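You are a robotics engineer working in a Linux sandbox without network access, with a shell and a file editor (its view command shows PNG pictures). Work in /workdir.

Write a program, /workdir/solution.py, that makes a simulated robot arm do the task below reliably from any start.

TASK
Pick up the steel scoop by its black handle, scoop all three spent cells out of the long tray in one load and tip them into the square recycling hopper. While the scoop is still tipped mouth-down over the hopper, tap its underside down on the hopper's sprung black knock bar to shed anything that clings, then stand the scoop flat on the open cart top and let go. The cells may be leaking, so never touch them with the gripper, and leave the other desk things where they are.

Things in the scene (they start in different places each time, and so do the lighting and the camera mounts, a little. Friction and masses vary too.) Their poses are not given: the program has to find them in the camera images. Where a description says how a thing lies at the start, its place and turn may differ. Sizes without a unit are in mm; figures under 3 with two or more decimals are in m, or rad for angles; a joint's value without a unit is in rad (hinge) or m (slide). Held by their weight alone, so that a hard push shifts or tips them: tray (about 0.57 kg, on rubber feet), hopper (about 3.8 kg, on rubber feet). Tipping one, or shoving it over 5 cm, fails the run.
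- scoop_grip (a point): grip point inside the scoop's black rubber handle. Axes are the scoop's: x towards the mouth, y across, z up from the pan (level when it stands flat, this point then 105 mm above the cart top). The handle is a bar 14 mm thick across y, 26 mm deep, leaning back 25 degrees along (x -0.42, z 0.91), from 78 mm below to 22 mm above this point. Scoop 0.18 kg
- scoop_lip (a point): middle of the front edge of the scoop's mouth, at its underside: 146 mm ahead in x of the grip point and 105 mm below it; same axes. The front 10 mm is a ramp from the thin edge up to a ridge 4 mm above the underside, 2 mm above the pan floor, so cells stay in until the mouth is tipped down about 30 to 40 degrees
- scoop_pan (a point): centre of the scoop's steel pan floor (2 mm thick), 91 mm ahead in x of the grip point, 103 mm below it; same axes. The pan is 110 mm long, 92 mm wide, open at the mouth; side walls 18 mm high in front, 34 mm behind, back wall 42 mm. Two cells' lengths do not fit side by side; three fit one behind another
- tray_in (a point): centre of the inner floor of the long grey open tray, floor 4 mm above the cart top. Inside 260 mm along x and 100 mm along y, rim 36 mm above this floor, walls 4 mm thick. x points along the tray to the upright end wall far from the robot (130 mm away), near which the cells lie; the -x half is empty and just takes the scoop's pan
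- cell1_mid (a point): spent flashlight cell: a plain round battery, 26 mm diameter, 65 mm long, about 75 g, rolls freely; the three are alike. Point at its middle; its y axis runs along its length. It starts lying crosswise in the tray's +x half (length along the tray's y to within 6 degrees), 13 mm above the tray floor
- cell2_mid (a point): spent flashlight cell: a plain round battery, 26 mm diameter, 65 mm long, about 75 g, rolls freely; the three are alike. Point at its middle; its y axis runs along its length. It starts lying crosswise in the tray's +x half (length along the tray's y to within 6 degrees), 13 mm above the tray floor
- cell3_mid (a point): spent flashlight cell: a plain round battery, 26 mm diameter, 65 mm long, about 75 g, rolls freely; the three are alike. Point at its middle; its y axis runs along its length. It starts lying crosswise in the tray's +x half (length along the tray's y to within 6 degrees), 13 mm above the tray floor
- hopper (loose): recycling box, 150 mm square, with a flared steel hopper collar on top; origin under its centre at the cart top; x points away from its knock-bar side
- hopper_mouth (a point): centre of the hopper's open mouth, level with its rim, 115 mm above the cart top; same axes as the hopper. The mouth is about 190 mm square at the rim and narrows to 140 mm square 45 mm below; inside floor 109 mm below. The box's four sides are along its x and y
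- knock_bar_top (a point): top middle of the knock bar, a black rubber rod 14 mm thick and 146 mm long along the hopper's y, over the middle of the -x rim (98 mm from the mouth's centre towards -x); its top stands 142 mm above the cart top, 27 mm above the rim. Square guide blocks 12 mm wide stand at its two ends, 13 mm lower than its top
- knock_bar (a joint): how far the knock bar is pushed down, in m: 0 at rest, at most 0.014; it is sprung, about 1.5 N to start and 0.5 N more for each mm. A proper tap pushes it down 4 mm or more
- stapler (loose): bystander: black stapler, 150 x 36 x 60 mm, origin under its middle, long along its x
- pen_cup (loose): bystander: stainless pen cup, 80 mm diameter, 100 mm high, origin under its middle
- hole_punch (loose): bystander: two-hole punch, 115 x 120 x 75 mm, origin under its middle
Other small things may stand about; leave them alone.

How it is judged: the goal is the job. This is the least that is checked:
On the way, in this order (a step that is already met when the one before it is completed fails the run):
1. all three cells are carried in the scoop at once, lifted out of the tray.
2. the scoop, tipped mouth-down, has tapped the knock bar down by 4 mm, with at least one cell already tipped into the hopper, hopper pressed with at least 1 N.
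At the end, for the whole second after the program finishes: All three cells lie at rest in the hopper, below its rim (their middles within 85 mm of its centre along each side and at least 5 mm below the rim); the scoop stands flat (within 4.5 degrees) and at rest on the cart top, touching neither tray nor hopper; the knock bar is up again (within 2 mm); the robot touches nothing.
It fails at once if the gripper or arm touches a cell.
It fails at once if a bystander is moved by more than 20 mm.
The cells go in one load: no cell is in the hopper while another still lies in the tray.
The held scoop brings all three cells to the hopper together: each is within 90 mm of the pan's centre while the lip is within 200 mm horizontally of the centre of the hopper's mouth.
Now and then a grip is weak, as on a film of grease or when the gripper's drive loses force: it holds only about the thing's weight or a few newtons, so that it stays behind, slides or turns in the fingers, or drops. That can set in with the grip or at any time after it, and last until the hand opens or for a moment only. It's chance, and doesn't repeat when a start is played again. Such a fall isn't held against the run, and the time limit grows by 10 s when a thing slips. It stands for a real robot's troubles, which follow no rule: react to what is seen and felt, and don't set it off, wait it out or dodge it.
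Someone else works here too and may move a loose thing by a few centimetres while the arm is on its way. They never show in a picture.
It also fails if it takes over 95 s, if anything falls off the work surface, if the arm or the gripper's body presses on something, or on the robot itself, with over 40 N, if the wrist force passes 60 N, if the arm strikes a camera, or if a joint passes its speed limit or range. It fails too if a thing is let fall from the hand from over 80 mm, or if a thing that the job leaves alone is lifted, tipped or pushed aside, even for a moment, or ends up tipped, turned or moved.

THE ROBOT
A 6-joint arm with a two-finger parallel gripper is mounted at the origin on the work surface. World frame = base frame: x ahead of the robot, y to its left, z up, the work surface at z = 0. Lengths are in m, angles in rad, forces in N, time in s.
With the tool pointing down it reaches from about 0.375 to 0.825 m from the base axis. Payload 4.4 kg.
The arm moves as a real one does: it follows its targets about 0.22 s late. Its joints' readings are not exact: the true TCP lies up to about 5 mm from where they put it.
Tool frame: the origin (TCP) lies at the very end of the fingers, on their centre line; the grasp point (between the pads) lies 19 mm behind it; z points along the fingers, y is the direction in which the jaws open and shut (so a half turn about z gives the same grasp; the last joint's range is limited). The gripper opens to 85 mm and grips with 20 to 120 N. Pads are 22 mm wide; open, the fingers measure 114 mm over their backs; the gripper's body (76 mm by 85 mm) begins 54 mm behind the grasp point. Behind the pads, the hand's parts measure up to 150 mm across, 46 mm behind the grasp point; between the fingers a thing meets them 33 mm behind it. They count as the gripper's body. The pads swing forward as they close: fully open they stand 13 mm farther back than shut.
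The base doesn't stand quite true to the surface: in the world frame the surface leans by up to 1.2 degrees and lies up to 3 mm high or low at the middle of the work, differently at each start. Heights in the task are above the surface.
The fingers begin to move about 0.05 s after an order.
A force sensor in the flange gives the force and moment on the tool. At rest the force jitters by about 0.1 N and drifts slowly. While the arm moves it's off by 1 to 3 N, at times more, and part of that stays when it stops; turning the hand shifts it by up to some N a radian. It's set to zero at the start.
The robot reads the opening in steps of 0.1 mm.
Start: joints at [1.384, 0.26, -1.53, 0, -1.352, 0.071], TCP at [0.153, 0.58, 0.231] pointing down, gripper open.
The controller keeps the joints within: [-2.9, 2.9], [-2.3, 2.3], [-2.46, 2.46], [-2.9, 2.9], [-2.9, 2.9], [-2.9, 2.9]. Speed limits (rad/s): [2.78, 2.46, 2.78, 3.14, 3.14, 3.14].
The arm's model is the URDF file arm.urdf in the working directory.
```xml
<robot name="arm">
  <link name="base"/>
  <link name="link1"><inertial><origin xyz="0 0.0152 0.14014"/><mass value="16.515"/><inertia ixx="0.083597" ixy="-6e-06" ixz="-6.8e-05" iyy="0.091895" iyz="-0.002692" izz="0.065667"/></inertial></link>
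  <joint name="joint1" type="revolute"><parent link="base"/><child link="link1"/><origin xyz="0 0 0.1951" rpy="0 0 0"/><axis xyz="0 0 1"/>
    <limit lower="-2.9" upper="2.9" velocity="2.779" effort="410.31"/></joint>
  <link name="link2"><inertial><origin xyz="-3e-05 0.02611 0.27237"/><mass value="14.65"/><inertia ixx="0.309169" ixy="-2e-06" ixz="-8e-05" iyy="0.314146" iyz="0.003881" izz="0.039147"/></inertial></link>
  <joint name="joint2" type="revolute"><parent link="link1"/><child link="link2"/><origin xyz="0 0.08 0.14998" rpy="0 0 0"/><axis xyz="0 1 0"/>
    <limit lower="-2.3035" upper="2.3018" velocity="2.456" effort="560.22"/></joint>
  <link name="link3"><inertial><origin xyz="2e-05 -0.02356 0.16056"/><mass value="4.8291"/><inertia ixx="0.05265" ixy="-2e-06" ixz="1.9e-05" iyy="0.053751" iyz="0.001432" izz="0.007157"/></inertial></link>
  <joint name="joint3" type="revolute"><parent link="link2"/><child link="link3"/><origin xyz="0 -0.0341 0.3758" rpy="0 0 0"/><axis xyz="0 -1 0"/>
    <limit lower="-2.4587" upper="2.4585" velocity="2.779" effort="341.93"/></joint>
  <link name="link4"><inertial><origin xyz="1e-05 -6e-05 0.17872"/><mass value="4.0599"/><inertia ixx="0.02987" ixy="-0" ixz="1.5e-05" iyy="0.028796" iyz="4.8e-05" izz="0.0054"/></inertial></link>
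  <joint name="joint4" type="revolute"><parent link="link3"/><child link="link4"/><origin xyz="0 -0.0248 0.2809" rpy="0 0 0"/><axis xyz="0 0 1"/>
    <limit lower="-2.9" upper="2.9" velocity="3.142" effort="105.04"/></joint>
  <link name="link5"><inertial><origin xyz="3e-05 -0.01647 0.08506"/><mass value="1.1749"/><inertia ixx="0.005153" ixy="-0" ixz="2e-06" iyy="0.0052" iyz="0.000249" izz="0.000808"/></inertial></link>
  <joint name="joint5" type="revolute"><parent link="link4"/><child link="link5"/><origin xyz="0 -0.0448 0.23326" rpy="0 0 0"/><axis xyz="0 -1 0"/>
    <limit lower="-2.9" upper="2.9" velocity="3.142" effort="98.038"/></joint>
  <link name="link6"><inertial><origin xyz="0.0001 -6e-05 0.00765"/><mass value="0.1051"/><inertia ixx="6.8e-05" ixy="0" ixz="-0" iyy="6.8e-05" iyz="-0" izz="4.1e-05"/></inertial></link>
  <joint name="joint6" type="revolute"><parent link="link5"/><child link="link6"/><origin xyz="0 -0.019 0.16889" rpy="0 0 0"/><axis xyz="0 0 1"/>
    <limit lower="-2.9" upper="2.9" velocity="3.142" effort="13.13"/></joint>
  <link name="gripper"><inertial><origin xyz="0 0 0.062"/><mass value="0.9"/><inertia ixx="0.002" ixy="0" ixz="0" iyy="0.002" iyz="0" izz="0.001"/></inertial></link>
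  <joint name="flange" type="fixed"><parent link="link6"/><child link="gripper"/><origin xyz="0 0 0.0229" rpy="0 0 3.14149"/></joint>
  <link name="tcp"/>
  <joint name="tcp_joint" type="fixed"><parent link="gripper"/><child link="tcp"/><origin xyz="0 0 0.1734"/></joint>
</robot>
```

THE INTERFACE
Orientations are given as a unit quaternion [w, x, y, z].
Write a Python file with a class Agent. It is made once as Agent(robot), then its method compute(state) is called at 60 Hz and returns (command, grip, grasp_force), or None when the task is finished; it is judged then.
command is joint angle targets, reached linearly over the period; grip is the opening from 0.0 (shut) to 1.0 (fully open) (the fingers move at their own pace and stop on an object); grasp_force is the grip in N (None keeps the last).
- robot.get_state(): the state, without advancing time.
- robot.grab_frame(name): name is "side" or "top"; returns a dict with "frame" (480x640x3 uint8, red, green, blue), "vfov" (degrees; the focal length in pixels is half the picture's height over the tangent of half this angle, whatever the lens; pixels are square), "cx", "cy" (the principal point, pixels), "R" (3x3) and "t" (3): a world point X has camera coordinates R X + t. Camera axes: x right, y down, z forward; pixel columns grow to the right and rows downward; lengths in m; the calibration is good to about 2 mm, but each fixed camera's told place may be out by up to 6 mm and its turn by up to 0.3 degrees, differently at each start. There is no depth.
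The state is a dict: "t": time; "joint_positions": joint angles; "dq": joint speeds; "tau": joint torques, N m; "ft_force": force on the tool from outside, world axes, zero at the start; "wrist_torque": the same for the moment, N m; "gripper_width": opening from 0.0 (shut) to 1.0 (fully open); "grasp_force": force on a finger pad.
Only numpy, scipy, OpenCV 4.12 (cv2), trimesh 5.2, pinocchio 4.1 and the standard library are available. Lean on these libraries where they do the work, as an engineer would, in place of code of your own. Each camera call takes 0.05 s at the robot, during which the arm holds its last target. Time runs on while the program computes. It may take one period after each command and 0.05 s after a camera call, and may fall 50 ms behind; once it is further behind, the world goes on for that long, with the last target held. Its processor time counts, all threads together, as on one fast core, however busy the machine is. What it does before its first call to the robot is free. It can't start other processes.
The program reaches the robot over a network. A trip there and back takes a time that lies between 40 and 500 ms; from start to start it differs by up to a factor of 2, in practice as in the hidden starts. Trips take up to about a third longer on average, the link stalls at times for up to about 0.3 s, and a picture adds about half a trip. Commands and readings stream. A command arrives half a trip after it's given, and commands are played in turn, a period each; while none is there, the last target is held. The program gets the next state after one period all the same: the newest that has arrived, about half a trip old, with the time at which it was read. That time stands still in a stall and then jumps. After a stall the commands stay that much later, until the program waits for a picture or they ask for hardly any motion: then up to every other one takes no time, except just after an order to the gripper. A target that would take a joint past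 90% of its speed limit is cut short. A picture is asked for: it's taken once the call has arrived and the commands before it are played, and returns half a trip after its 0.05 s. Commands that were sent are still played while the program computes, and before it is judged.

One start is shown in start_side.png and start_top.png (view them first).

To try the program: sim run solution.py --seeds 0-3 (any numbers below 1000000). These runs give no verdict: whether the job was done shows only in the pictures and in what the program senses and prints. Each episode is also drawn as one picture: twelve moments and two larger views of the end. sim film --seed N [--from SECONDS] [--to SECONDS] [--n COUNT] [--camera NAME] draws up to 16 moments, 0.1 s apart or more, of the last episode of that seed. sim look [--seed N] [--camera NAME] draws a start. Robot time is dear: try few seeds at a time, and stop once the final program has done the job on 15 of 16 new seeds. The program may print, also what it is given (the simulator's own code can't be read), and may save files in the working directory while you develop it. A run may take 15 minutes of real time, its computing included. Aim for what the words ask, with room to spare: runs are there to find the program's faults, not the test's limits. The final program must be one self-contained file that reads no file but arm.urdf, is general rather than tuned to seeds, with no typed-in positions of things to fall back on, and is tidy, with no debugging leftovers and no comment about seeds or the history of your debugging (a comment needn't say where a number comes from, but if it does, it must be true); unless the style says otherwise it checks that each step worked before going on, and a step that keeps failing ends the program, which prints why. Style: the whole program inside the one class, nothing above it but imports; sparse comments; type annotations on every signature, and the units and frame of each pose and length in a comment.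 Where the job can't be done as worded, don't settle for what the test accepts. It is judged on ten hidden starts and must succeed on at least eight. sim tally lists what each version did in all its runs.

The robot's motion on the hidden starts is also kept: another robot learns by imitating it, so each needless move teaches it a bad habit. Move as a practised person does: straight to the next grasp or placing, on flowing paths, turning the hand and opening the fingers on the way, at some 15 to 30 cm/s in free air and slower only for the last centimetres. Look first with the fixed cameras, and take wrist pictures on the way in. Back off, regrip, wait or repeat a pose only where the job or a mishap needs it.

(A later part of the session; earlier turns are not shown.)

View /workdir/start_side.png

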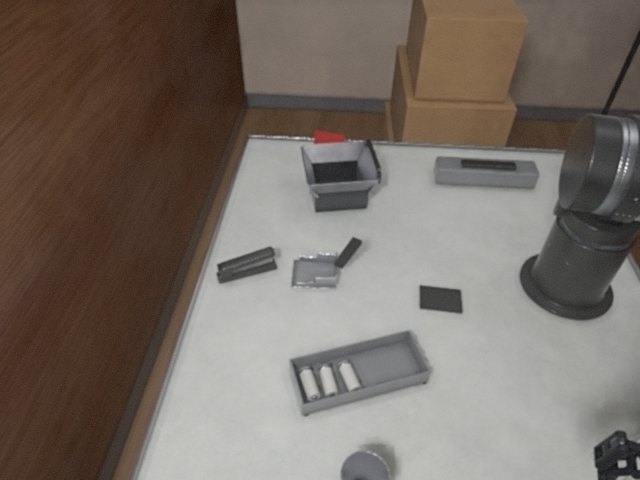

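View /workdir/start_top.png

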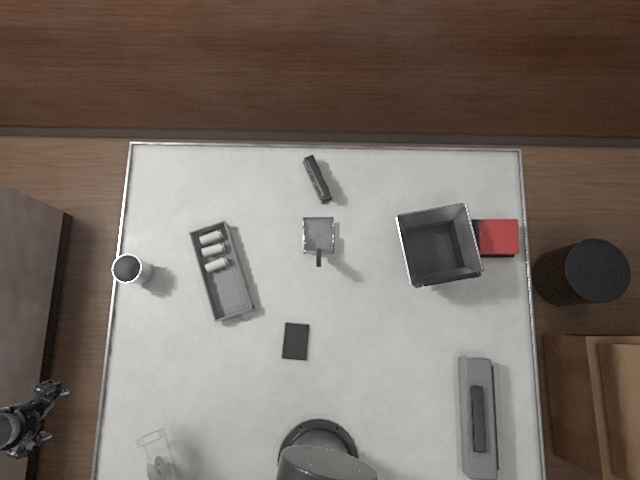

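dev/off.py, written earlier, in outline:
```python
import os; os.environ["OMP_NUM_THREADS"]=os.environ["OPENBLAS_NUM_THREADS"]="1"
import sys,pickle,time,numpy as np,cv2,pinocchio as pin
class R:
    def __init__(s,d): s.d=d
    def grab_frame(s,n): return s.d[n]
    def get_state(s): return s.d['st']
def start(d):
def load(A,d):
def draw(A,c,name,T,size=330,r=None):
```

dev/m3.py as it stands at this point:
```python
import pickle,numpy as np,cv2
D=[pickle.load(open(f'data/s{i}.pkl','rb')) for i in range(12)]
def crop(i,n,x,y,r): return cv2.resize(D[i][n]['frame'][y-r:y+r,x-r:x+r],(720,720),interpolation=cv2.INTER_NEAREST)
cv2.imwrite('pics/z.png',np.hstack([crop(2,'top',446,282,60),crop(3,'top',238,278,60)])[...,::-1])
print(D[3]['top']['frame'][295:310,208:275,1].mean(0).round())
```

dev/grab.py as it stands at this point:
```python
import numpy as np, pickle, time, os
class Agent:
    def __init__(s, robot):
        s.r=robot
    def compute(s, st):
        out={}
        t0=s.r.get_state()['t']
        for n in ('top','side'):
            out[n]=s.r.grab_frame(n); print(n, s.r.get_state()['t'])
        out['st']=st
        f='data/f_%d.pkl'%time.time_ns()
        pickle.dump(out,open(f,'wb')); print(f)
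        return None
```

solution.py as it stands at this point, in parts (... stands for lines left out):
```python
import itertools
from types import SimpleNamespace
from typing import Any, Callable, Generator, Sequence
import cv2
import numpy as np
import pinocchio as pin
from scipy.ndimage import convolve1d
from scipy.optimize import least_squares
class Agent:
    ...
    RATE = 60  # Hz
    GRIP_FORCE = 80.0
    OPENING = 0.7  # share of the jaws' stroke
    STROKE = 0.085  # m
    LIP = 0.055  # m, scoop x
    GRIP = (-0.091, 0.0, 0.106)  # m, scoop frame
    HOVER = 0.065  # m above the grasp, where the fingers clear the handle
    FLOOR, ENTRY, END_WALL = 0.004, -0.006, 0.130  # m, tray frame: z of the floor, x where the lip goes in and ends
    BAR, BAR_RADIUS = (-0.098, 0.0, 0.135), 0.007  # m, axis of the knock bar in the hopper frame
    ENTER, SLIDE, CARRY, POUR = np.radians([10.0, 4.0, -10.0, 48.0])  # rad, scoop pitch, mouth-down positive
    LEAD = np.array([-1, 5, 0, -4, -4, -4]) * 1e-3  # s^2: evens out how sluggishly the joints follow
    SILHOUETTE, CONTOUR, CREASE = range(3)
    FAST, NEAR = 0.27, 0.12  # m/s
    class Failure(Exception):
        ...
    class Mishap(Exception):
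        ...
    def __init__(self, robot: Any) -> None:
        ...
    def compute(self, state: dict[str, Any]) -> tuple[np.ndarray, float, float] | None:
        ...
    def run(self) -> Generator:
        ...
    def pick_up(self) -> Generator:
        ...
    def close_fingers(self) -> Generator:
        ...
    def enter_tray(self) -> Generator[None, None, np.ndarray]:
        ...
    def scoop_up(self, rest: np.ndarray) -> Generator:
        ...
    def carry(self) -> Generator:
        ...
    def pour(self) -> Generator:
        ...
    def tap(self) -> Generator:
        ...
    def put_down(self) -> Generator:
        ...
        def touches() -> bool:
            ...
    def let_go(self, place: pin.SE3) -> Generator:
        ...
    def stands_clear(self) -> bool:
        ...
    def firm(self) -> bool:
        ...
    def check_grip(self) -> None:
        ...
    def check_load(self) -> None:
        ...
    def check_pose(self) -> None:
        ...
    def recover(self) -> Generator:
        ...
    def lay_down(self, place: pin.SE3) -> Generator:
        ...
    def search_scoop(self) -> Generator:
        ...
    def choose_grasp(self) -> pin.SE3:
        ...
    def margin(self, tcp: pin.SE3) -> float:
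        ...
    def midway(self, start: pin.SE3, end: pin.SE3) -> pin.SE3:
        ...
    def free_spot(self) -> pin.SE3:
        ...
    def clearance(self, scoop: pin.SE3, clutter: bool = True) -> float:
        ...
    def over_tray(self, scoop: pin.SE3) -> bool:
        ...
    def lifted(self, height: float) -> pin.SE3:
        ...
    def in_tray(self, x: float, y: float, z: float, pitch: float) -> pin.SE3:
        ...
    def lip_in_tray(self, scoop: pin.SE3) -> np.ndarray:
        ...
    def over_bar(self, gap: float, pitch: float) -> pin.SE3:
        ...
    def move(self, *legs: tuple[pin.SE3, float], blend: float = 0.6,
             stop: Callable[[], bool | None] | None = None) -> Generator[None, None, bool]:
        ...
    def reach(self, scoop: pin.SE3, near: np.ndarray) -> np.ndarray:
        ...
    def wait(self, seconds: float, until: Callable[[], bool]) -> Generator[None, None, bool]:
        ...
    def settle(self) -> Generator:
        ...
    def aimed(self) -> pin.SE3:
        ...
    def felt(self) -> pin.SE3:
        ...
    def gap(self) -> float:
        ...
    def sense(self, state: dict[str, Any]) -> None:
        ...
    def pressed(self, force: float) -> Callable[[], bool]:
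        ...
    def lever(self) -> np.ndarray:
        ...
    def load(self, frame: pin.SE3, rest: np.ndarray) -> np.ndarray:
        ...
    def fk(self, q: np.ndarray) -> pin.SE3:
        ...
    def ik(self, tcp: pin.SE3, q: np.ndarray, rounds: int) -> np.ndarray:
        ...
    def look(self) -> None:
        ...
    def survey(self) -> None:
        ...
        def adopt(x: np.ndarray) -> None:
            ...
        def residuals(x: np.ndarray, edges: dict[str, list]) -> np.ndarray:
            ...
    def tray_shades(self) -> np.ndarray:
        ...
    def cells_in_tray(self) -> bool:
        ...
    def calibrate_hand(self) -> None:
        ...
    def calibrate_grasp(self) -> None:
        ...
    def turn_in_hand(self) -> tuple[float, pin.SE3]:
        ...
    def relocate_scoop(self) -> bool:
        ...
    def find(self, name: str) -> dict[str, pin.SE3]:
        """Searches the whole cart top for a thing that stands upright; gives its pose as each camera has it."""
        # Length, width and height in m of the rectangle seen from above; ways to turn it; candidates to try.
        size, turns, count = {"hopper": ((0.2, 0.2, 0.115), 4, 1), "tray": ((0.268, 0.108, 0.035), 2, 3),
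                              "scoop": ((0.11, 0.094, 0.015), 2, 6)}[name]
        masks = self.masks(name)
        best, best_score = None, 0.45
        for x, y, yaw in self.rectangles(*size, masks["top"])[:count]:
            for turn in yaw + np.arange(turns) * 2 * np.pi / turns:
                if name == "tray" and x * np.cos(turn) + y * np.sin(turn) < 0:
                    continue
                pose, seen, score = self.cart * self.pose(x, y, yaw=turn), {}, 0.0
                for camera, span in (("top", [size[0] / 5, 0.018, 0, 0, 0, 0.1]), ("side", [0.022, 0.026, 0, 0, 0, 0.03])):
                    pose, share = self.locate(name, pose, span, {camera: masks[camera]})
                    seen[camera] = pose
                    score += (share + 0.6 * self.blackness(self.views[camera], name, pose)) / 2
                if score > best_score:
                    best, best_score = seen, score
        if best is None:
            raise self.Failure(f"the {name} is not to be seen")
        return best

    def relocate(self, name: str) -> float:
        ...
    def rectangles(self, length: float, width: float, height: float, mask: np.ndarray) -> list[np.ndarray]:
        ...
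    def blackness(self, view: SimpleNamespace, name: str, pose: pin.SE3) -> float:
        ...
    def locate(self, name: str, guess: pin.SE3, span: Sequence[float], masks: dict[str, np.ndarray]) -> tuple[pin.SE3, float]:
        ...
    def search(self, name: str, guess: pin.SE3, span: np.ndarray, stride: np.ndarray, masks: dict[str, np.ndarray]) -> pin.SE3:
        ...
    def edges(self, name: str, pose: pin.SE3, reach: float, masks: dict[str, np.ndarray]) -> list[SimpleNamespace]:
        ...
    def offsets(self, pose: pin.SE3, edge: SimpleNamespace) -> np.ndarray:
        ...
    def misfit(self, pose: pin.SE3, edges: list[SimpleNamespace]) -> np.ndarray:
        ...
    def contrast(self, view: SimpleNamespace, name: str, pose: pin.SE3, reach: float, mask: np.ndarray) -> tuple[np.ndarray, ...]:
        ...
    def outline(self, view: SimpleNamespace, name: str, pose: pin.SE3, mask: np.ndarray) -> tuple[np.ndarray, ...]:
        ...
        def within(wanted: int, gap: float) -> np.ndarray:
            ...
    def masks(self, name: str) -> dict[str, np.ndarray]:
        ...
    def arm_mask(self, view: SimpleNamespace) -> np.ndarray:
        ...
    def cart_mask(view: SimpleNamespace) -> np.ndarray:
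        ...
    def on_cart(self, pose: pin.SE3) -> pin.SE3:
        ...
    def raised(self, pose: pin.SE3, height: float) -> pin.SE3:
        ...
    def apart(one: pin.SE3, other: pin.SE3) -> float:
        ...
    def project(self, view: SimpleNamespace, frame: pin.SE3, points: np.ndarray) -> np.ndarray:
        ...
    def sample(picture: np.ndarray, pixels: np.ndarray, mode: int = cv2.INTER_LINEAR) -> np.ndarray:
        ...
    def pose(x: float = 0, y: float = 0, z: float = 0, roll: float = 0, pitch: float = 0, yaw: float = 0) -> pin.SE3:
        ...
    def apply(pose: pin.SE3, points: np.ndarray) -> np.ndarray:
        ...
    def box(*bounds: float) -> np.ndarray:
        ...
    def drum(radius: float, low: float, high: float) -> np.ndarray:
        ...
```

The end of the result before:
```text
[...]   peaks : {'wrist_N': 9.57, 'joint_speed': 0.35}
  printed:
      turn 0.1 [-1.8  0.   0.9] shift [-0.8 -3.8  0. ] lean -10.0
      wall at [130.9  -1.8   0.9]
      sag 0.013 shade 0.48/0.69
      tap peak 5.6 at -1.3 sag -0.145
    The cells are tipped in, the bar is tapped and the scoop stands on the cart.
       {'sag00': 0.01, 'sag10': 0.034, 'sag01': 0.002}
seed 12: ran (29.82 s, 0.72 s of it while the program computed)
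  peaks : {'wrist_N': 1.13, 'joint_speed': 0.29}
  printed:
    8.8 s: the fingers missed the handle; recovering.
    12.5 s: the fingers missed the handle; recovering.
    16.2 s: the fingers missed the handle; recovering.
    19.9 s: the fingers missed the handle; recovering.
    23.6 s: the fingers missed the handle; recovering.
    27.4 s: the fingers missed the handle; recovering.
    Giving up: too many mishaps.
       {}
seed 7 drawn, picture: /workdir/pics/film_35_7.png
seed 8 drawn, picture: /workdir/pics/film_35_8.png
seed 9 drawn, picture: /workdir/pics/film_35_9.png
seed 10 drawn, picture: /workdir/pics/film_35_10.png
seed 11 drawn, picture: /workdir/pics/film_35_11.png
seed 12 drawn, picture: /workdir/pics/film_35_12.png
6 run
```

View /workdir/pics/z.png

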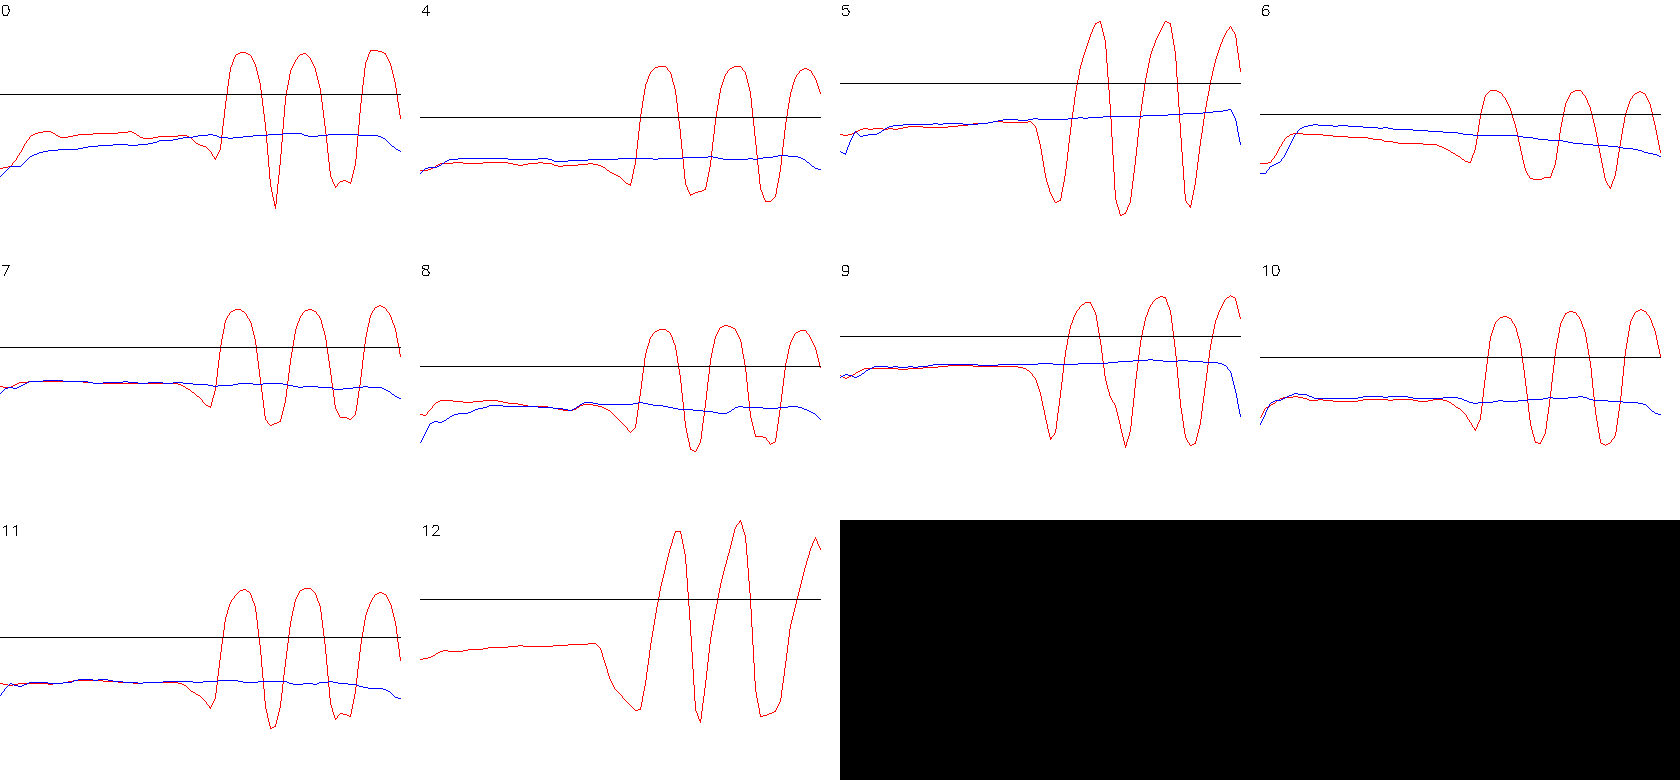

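```bash
cd /workdir; sed -i "s/print(f)/print('FILE',f)/; s/; print(n, s.r.get_state()\['t'\])//" dev/grab.py; sim run dev/grab.py --seeds 12-47 | awk '/^seed [0-9]+:/{s=$2; sub(":","",s)} /FILE/{system("mv "$2" data/s"s".pkl")}'
cat > dev/det.py <<'E'
from off import *
import solution,inspect
src=open('solution.py').read().replace("                if score > best_score:","                SC.setdefault(name,[]).append((round(float(score),2),pose))\n                if score > best_score:")
SC={}; ns={'SC':SC}; exec(src,ns); tiles=[]
for i in range(48):
    SC.clear(); A=ns['Agent'](R(pickle.load(open(f'data/s{i}.pkl','rb'))))
    try: A.survey()
    except Exception as e: print(i,repr(e))
    o=[]
    for n,l in SC.items():
        l.sort(key=lambda a:-a[0]); o.append((n[0],l[0][0],next((s for s,p in l if np.linalg.norm(pin.log6(p.actInv(l[0][1])).vector*[1,1,1,.1,.1,.1])>.025),0)))
    print(i,o,[vec(T)[[0,1,5]].round().astype(int).tolist() for T in A.things.values()],vec(A.cart*A.pose(.53))[2:5])
    im=A.robot.d['top']['frame'][...,::-1].copy(); v=A.views['top']
    for n,T in A.things.items():
        for p in A.project(v,T,A.outline(v,n,T,v.arm)[0]).round().astype(int): im[p[1],p[0]]={'h':(0,255,255),'t':(0,255,0),'s':(0,0,255)}[n[0]]
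    im=im[150:390,130:520].copy(); cv2.putText(im,str(i),(0,235),0,.6,(255,0,0)); tiles.append(im)
cv2.imwrite('pics/z.png',np.vstack([np.hstack(tiles[i:i+5]) for i in range(8,48,5)]))
E
python3 dev/det.py
```

View /workdir/pics/z.png

```text
0 [('h', 1.13, 0.9), ('t', 0.73, 0.44), ('s', 1.18, 0.55)] [[560, 338, 8], [430, -296, -31], [514, 102, 4]] [-1.4  0.6  0.6]
1 [('h', 1.16, 0.92), ('t', 0.78, 0.44), ('s', 1.19, 0.59)] [[610, -177, -3], [471, 322, 19], [552, 59, 8]] [-3.6  0.3  0.4]
2 [('h', 1.16, 0.92), ('t', 0.73, 0.41), ('s', 1.26, 0.74)] [[610, 250, -15], [453, -348, -33], [612, -17, -8]] [0.8 0.4 0.5]
3 [('h', 1.03, 0.82), ('t', 0.71, 0.38), ('s', 1.19, 0.5)] [[540, -332, -12], [479, 259, 5], [571, -29, -2]] [ 1.9  0.3 -0.4]
4 [('h', 1.07, 0.81), ('t', 0.76, 0.49), ('s', 1.16, 0.59)] [[620, 136, -12], [520, -282, -10], [562, -79, -19]] [-2.4  0.3  0.7]
5 [('h', 1.12, 0.86), ('t', 0.76, 0.45), ('s', 1.25, 0.54)] [[646, -219, -16], [500, 350, 2], [505, 96, 14]] [-3.2  1.   0.4]
6 [('h', 1.11, 0.83), ('t', 0.79, 0.47), ('s', 1.33, 0.73)] [[521, 324, -6], [416, -208, 0], [622, 74, 2]] [-3.1  0.2  0.4]
7 [('h', 1.17, 0.85), ('t', 0.73, 0.44), ('s', 1.22, 0.51)] [[501, -200, 11], [552, 267, -3], [573, 62, -22]] [ 1.2  1.1 -0.3]
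8 [('h', 1.06, 0.71), ('t', 0.74, 0.46), ('s', 1.16, 0.59)] [[487, 187, -4], [424, -195, 7], [528, -6, -12]] [-0.9  0.2  0.3]
9 [('h', 1.21, 0.85), ('t', 0.69, 0.39), ('s', 1.06, 0.61)] [[610, -212, 15], [587, 212, -2], [542, -47, 6]] [-3.  -0.1  0.8]
10 [('h', 0.96, 0.77), ('t', 0.66, 0.47), ('s', 0.99, 0.66)] [[494, 303, 12], [520, -223, -16], [582, -27, 1]] [-2.3  0.2  0.9]
11 [('h', 1.01, 0.76), ('t', 0.79, 0.34), ('s', 1.08, 0.55)] [[526, 314, -13], [399, -325, -20], [640, 49, -6]] [ 0.8 -0.3 -0.3]
12 [('h', 0.95, 0.82), ('t', 0.64, 0.32), ('s', 0.65, 0.48)] [[619, -278, -13], [445, 332, 3], [490, -492, -23]] [-1.8 -0.7  0.2]
13 [('h', 1.07, 0.78), ('t', 0.77, 0.32), ('s', 1.12, 0.58)] [[655, -136, -18], [480, 276, -2], [644, 49, 22]] [-2.2  0.3  1.4]
14 [('h', 1.2, 1.11), ('t', 0.68, 0.27), ('s', 1.22, 0.91)] [[614, -320, 8], [494, 150, 9], [630, -51, 5]] [ 1.2 -0.3  0.2]
15 [('h', 1.1, 0.9), ('t', 0.68, 0.44), ('s', 1.07, 0.61)] [[679, 227, -5], [500, -173, -5], [608, -35, 17]] [-0.6  0.1 -0. ]
16 [('h', 1.25, 0.93), ('t', 0.68, 0.32), ('s', 1.18, 0.51)] [[534, -186, 12], [488, 218, -1], [555, 71, 6]] [-1.5 -0.4  0.1]
17 [('h', 1.02, 0.75), ('t', 0.8, 0.4), ('s', 1.08, 0.63)] [[510, 280, 4], [508, -253, -5], [526, 31, 16]] [-0.9  0.9  0.2]
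18 [('h', 1.18, 0.96), ('t', 0.69, 0.27), ('s', 1.2, 0.61)] [[456, -303, 2], [518, 290, -4], [547, 66, 24]] [-1.7  0.2 -0.4]
19 [('h', 1.12, 0.84), ('t', 0.75, 0.45), ('s', 1.14, 0.57)] [[430, -326, 1], [457, 311, -6], [536, -104, -4]] [ 0.8  0.7 -0.3]
20 [('h', 1.0, 0.87), ('t', 0.71, 0.43), ('s', 1.17, 0.64)] [[508, -296, 17], [488, 190, 0], [556, 36, 15]] [ 2.6 -0.4 -0.3]
21 [('h', 1.0, 0.87), ('t', 0.83, 0.43), ('s', 1.13, 0.59)] [[642, 218, -13], [428, -203, -7], [630, 16, -9]] [-0.6  0.2  0.6]
22 [('h', 1.21, 0.78), ('t', 0.67, 0.39), ('s', 1.29, 0.8)] [[458, -216, 12], [544, 203, -6], [660, 4, 8]] [-0.9  0.3  0.5]
23 [('h', 1.08, 0.79), ('t', 0.8, 0.47), ('s', 0.57, 0.56)] [[482, 286, -10], [477, -269, -10], [551, -505, -12]] [-1.7 -0.2 -0.3]
24 [('h', 1.02, 0.86), ('t', 0.77, 0.45), ('s', 1.26, 0.78)] [[619, -174, -14], [495, 335, 5], [630, 8, -24]] [0.2 0.9 0.4]
25 [('h', 1.05, 0.8), ('t', 0.7, 0.34), ('s', 0.65, 0.53)] [[431, 344, 10], [442, -259, -13], [314, 49, -93]] [-4.3  0.   0.6]
26 [('h', 1.08, 0.94), ('t', 0.78, 0.31), ('s', 1.12, 0.62)] [[573, 331, -11], [556, -257, 4], [547, -41, 16]] [-2.2 -0.4  0.5]
27 [('h', 1.11, 0.81), ('t', 0.65, 0.45), ('s', 1.13, 0.55)] [[446, -309, -10], [458, 183, -4], [602, 31, 20]] [-0.1  0.9 -0.2]
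28 [('h', 1.1, 0.92), ('t', 0.71, 0.39), ('s', 1.19, 0.63)] [[643, 288, 16], [496, -298, -24], [567, -87, -7]] [3.7 0.6 0.3]
29 [('h', 1.08, 0.76), ('t', 0.81, 0.5), ('s', 1.05, 0.58)] [[464, 328, -4], [402, -243, -14], [642, 10, 12]] [-1.5 -1.2  0.3]
30 [('h', 1.13, 0.86), ('t', 0.77, 0.51), ('s', 1.17, 0.59)] [[509, 370, -13], [504, -326, -5], [523, -103, 4]] [ 0.8 -0.9 -0.3]
31 [('h', 1.12, 0.89), ('t', 0.71, 0.37), ('s', 0.54, 0.51)] [[484, -238, -11], [542, 290, 4], [623, -80, -95]] [1.  0.8 0. ]
32 [('h', 1.17, 0.92), ('t', 0.74, 0.32), ('s', 1.16, 0.56)] [[442, -333, 6], [512, 238, -2], [535, -19, 23]] [ 1.9  0.3 -0.6]
33 [('h', 1.07, 0.78), ('t', 0.71, 0.37), ('s', 1.13, 0.57)] [[591, -249, 2], [459, 196, -14], [651, 35, 16]] [-3.   0.2  0.7]
34 [('h', 0.97, 0.75), ('t', 0.75, 0.5), ('s', 1.17, 0.62)] [[444, 333, 14], [430, -215, -2], [510, 17, -16]] [-0.7 -0.4 -0. ]
35 [('h', 1.11, 0.95), ('t', 0.63, 0.26), ('s', 1.04, 0.51)] [[487, -328, 14], [445, 304, 23], [555, -98, 4]] [3.3 1.  0.3]
36 [('h', 1.08, 0.73), ('t', 0.78, 0.34), ('s', 0.97, 0.56)] [[520, 189, 13], [494, -252, -3], [562, 22, 0]] [-1.4  0.4  0.8]
37 [('h', 1.14, 1.04), ('t', 0.72, 0.51), ('s', 1.28, 0.73)] [[480, -331, -15], [452, 216, 2], [509, -125, -10]] [-1.6 -0.8  0.5]
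38 [('h', 1.16, 0.92), ('t', 0.77, 0.39), ('s', 1.07, 0.57)] [[507, 300, 0], [425, -323, -12], [504, -32, -26]] [ 2.1 -0.5 -0.2]
39 [('h', 1.08, 0.73), ('t', 0.72, 0.3), ('s', 1.09, 0.51)] [[610, -250, -9], [494, 316, 1], [603, -66, 9]] [1.1 0.8 0.3]
40 [('h', 1.05, 0.94), ('t', 0.75, 0.49), ('s', 1.28, 0.65)] [[461, -343, -6], [474, 281, -7], [517, -46, -15]] [-3.6 -0.7  0.5]
41 [('h', 0.91, 0.71), ('t', 0.66, 0.36), ('s', 0.92, 0.56)] [[651, 300, 4], [488, -131, 12], [584, 107, 8]] [ 3.4 -0.6  0.1]
42 [('h', 0.99, 0.88), ('t', 0.74, 0.43), ('s', 0.97, 0.75)] [[585, 338, 10], [424, -180, 11], [628, -7, -4]] [0.8 0.8 0.4]
43 [('h', 1.15, 0.98), ('t', 0.81, 0.52), ('s', 1.21, 0.57)] [[548, 256, -8], [492, -287, 9], [614, -101, 5]] [ 3.5  0.  -0.1]
44 [('h', 0.98, 0.77), ('t', 0.78, 0.27), ('s', 0.71, 0.59)] [[551, 319, -5], [561, -284, 18], [542, -511, 32]] [ 0.5 -0.6 -0.2]
45 [('h', 1.23, 0.85), ('t', 0.77, 0.4), ('s', 1.37, 0.66)] [[508, 162, 3], [535, -266, 10], [584, -68, -18]] [-0.8  0.2  0.5]
46 [('h', 1.04, 0.73), ('t', 0.73, 0.43), ('s', 1.08, 0.59)] [[552, 341, 10], [512, -293, -2], [576, 84, 15]] [ 1.2 -1.2  0.1]
47 [('h', 1.03, 0.74), ('t', 0.69, 0.47), ('s', 1.09, 0.78)] [[520, 209, 12], [554, -223, -10], [611, -21, -8]] [0.1 0.2 0.7]
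```

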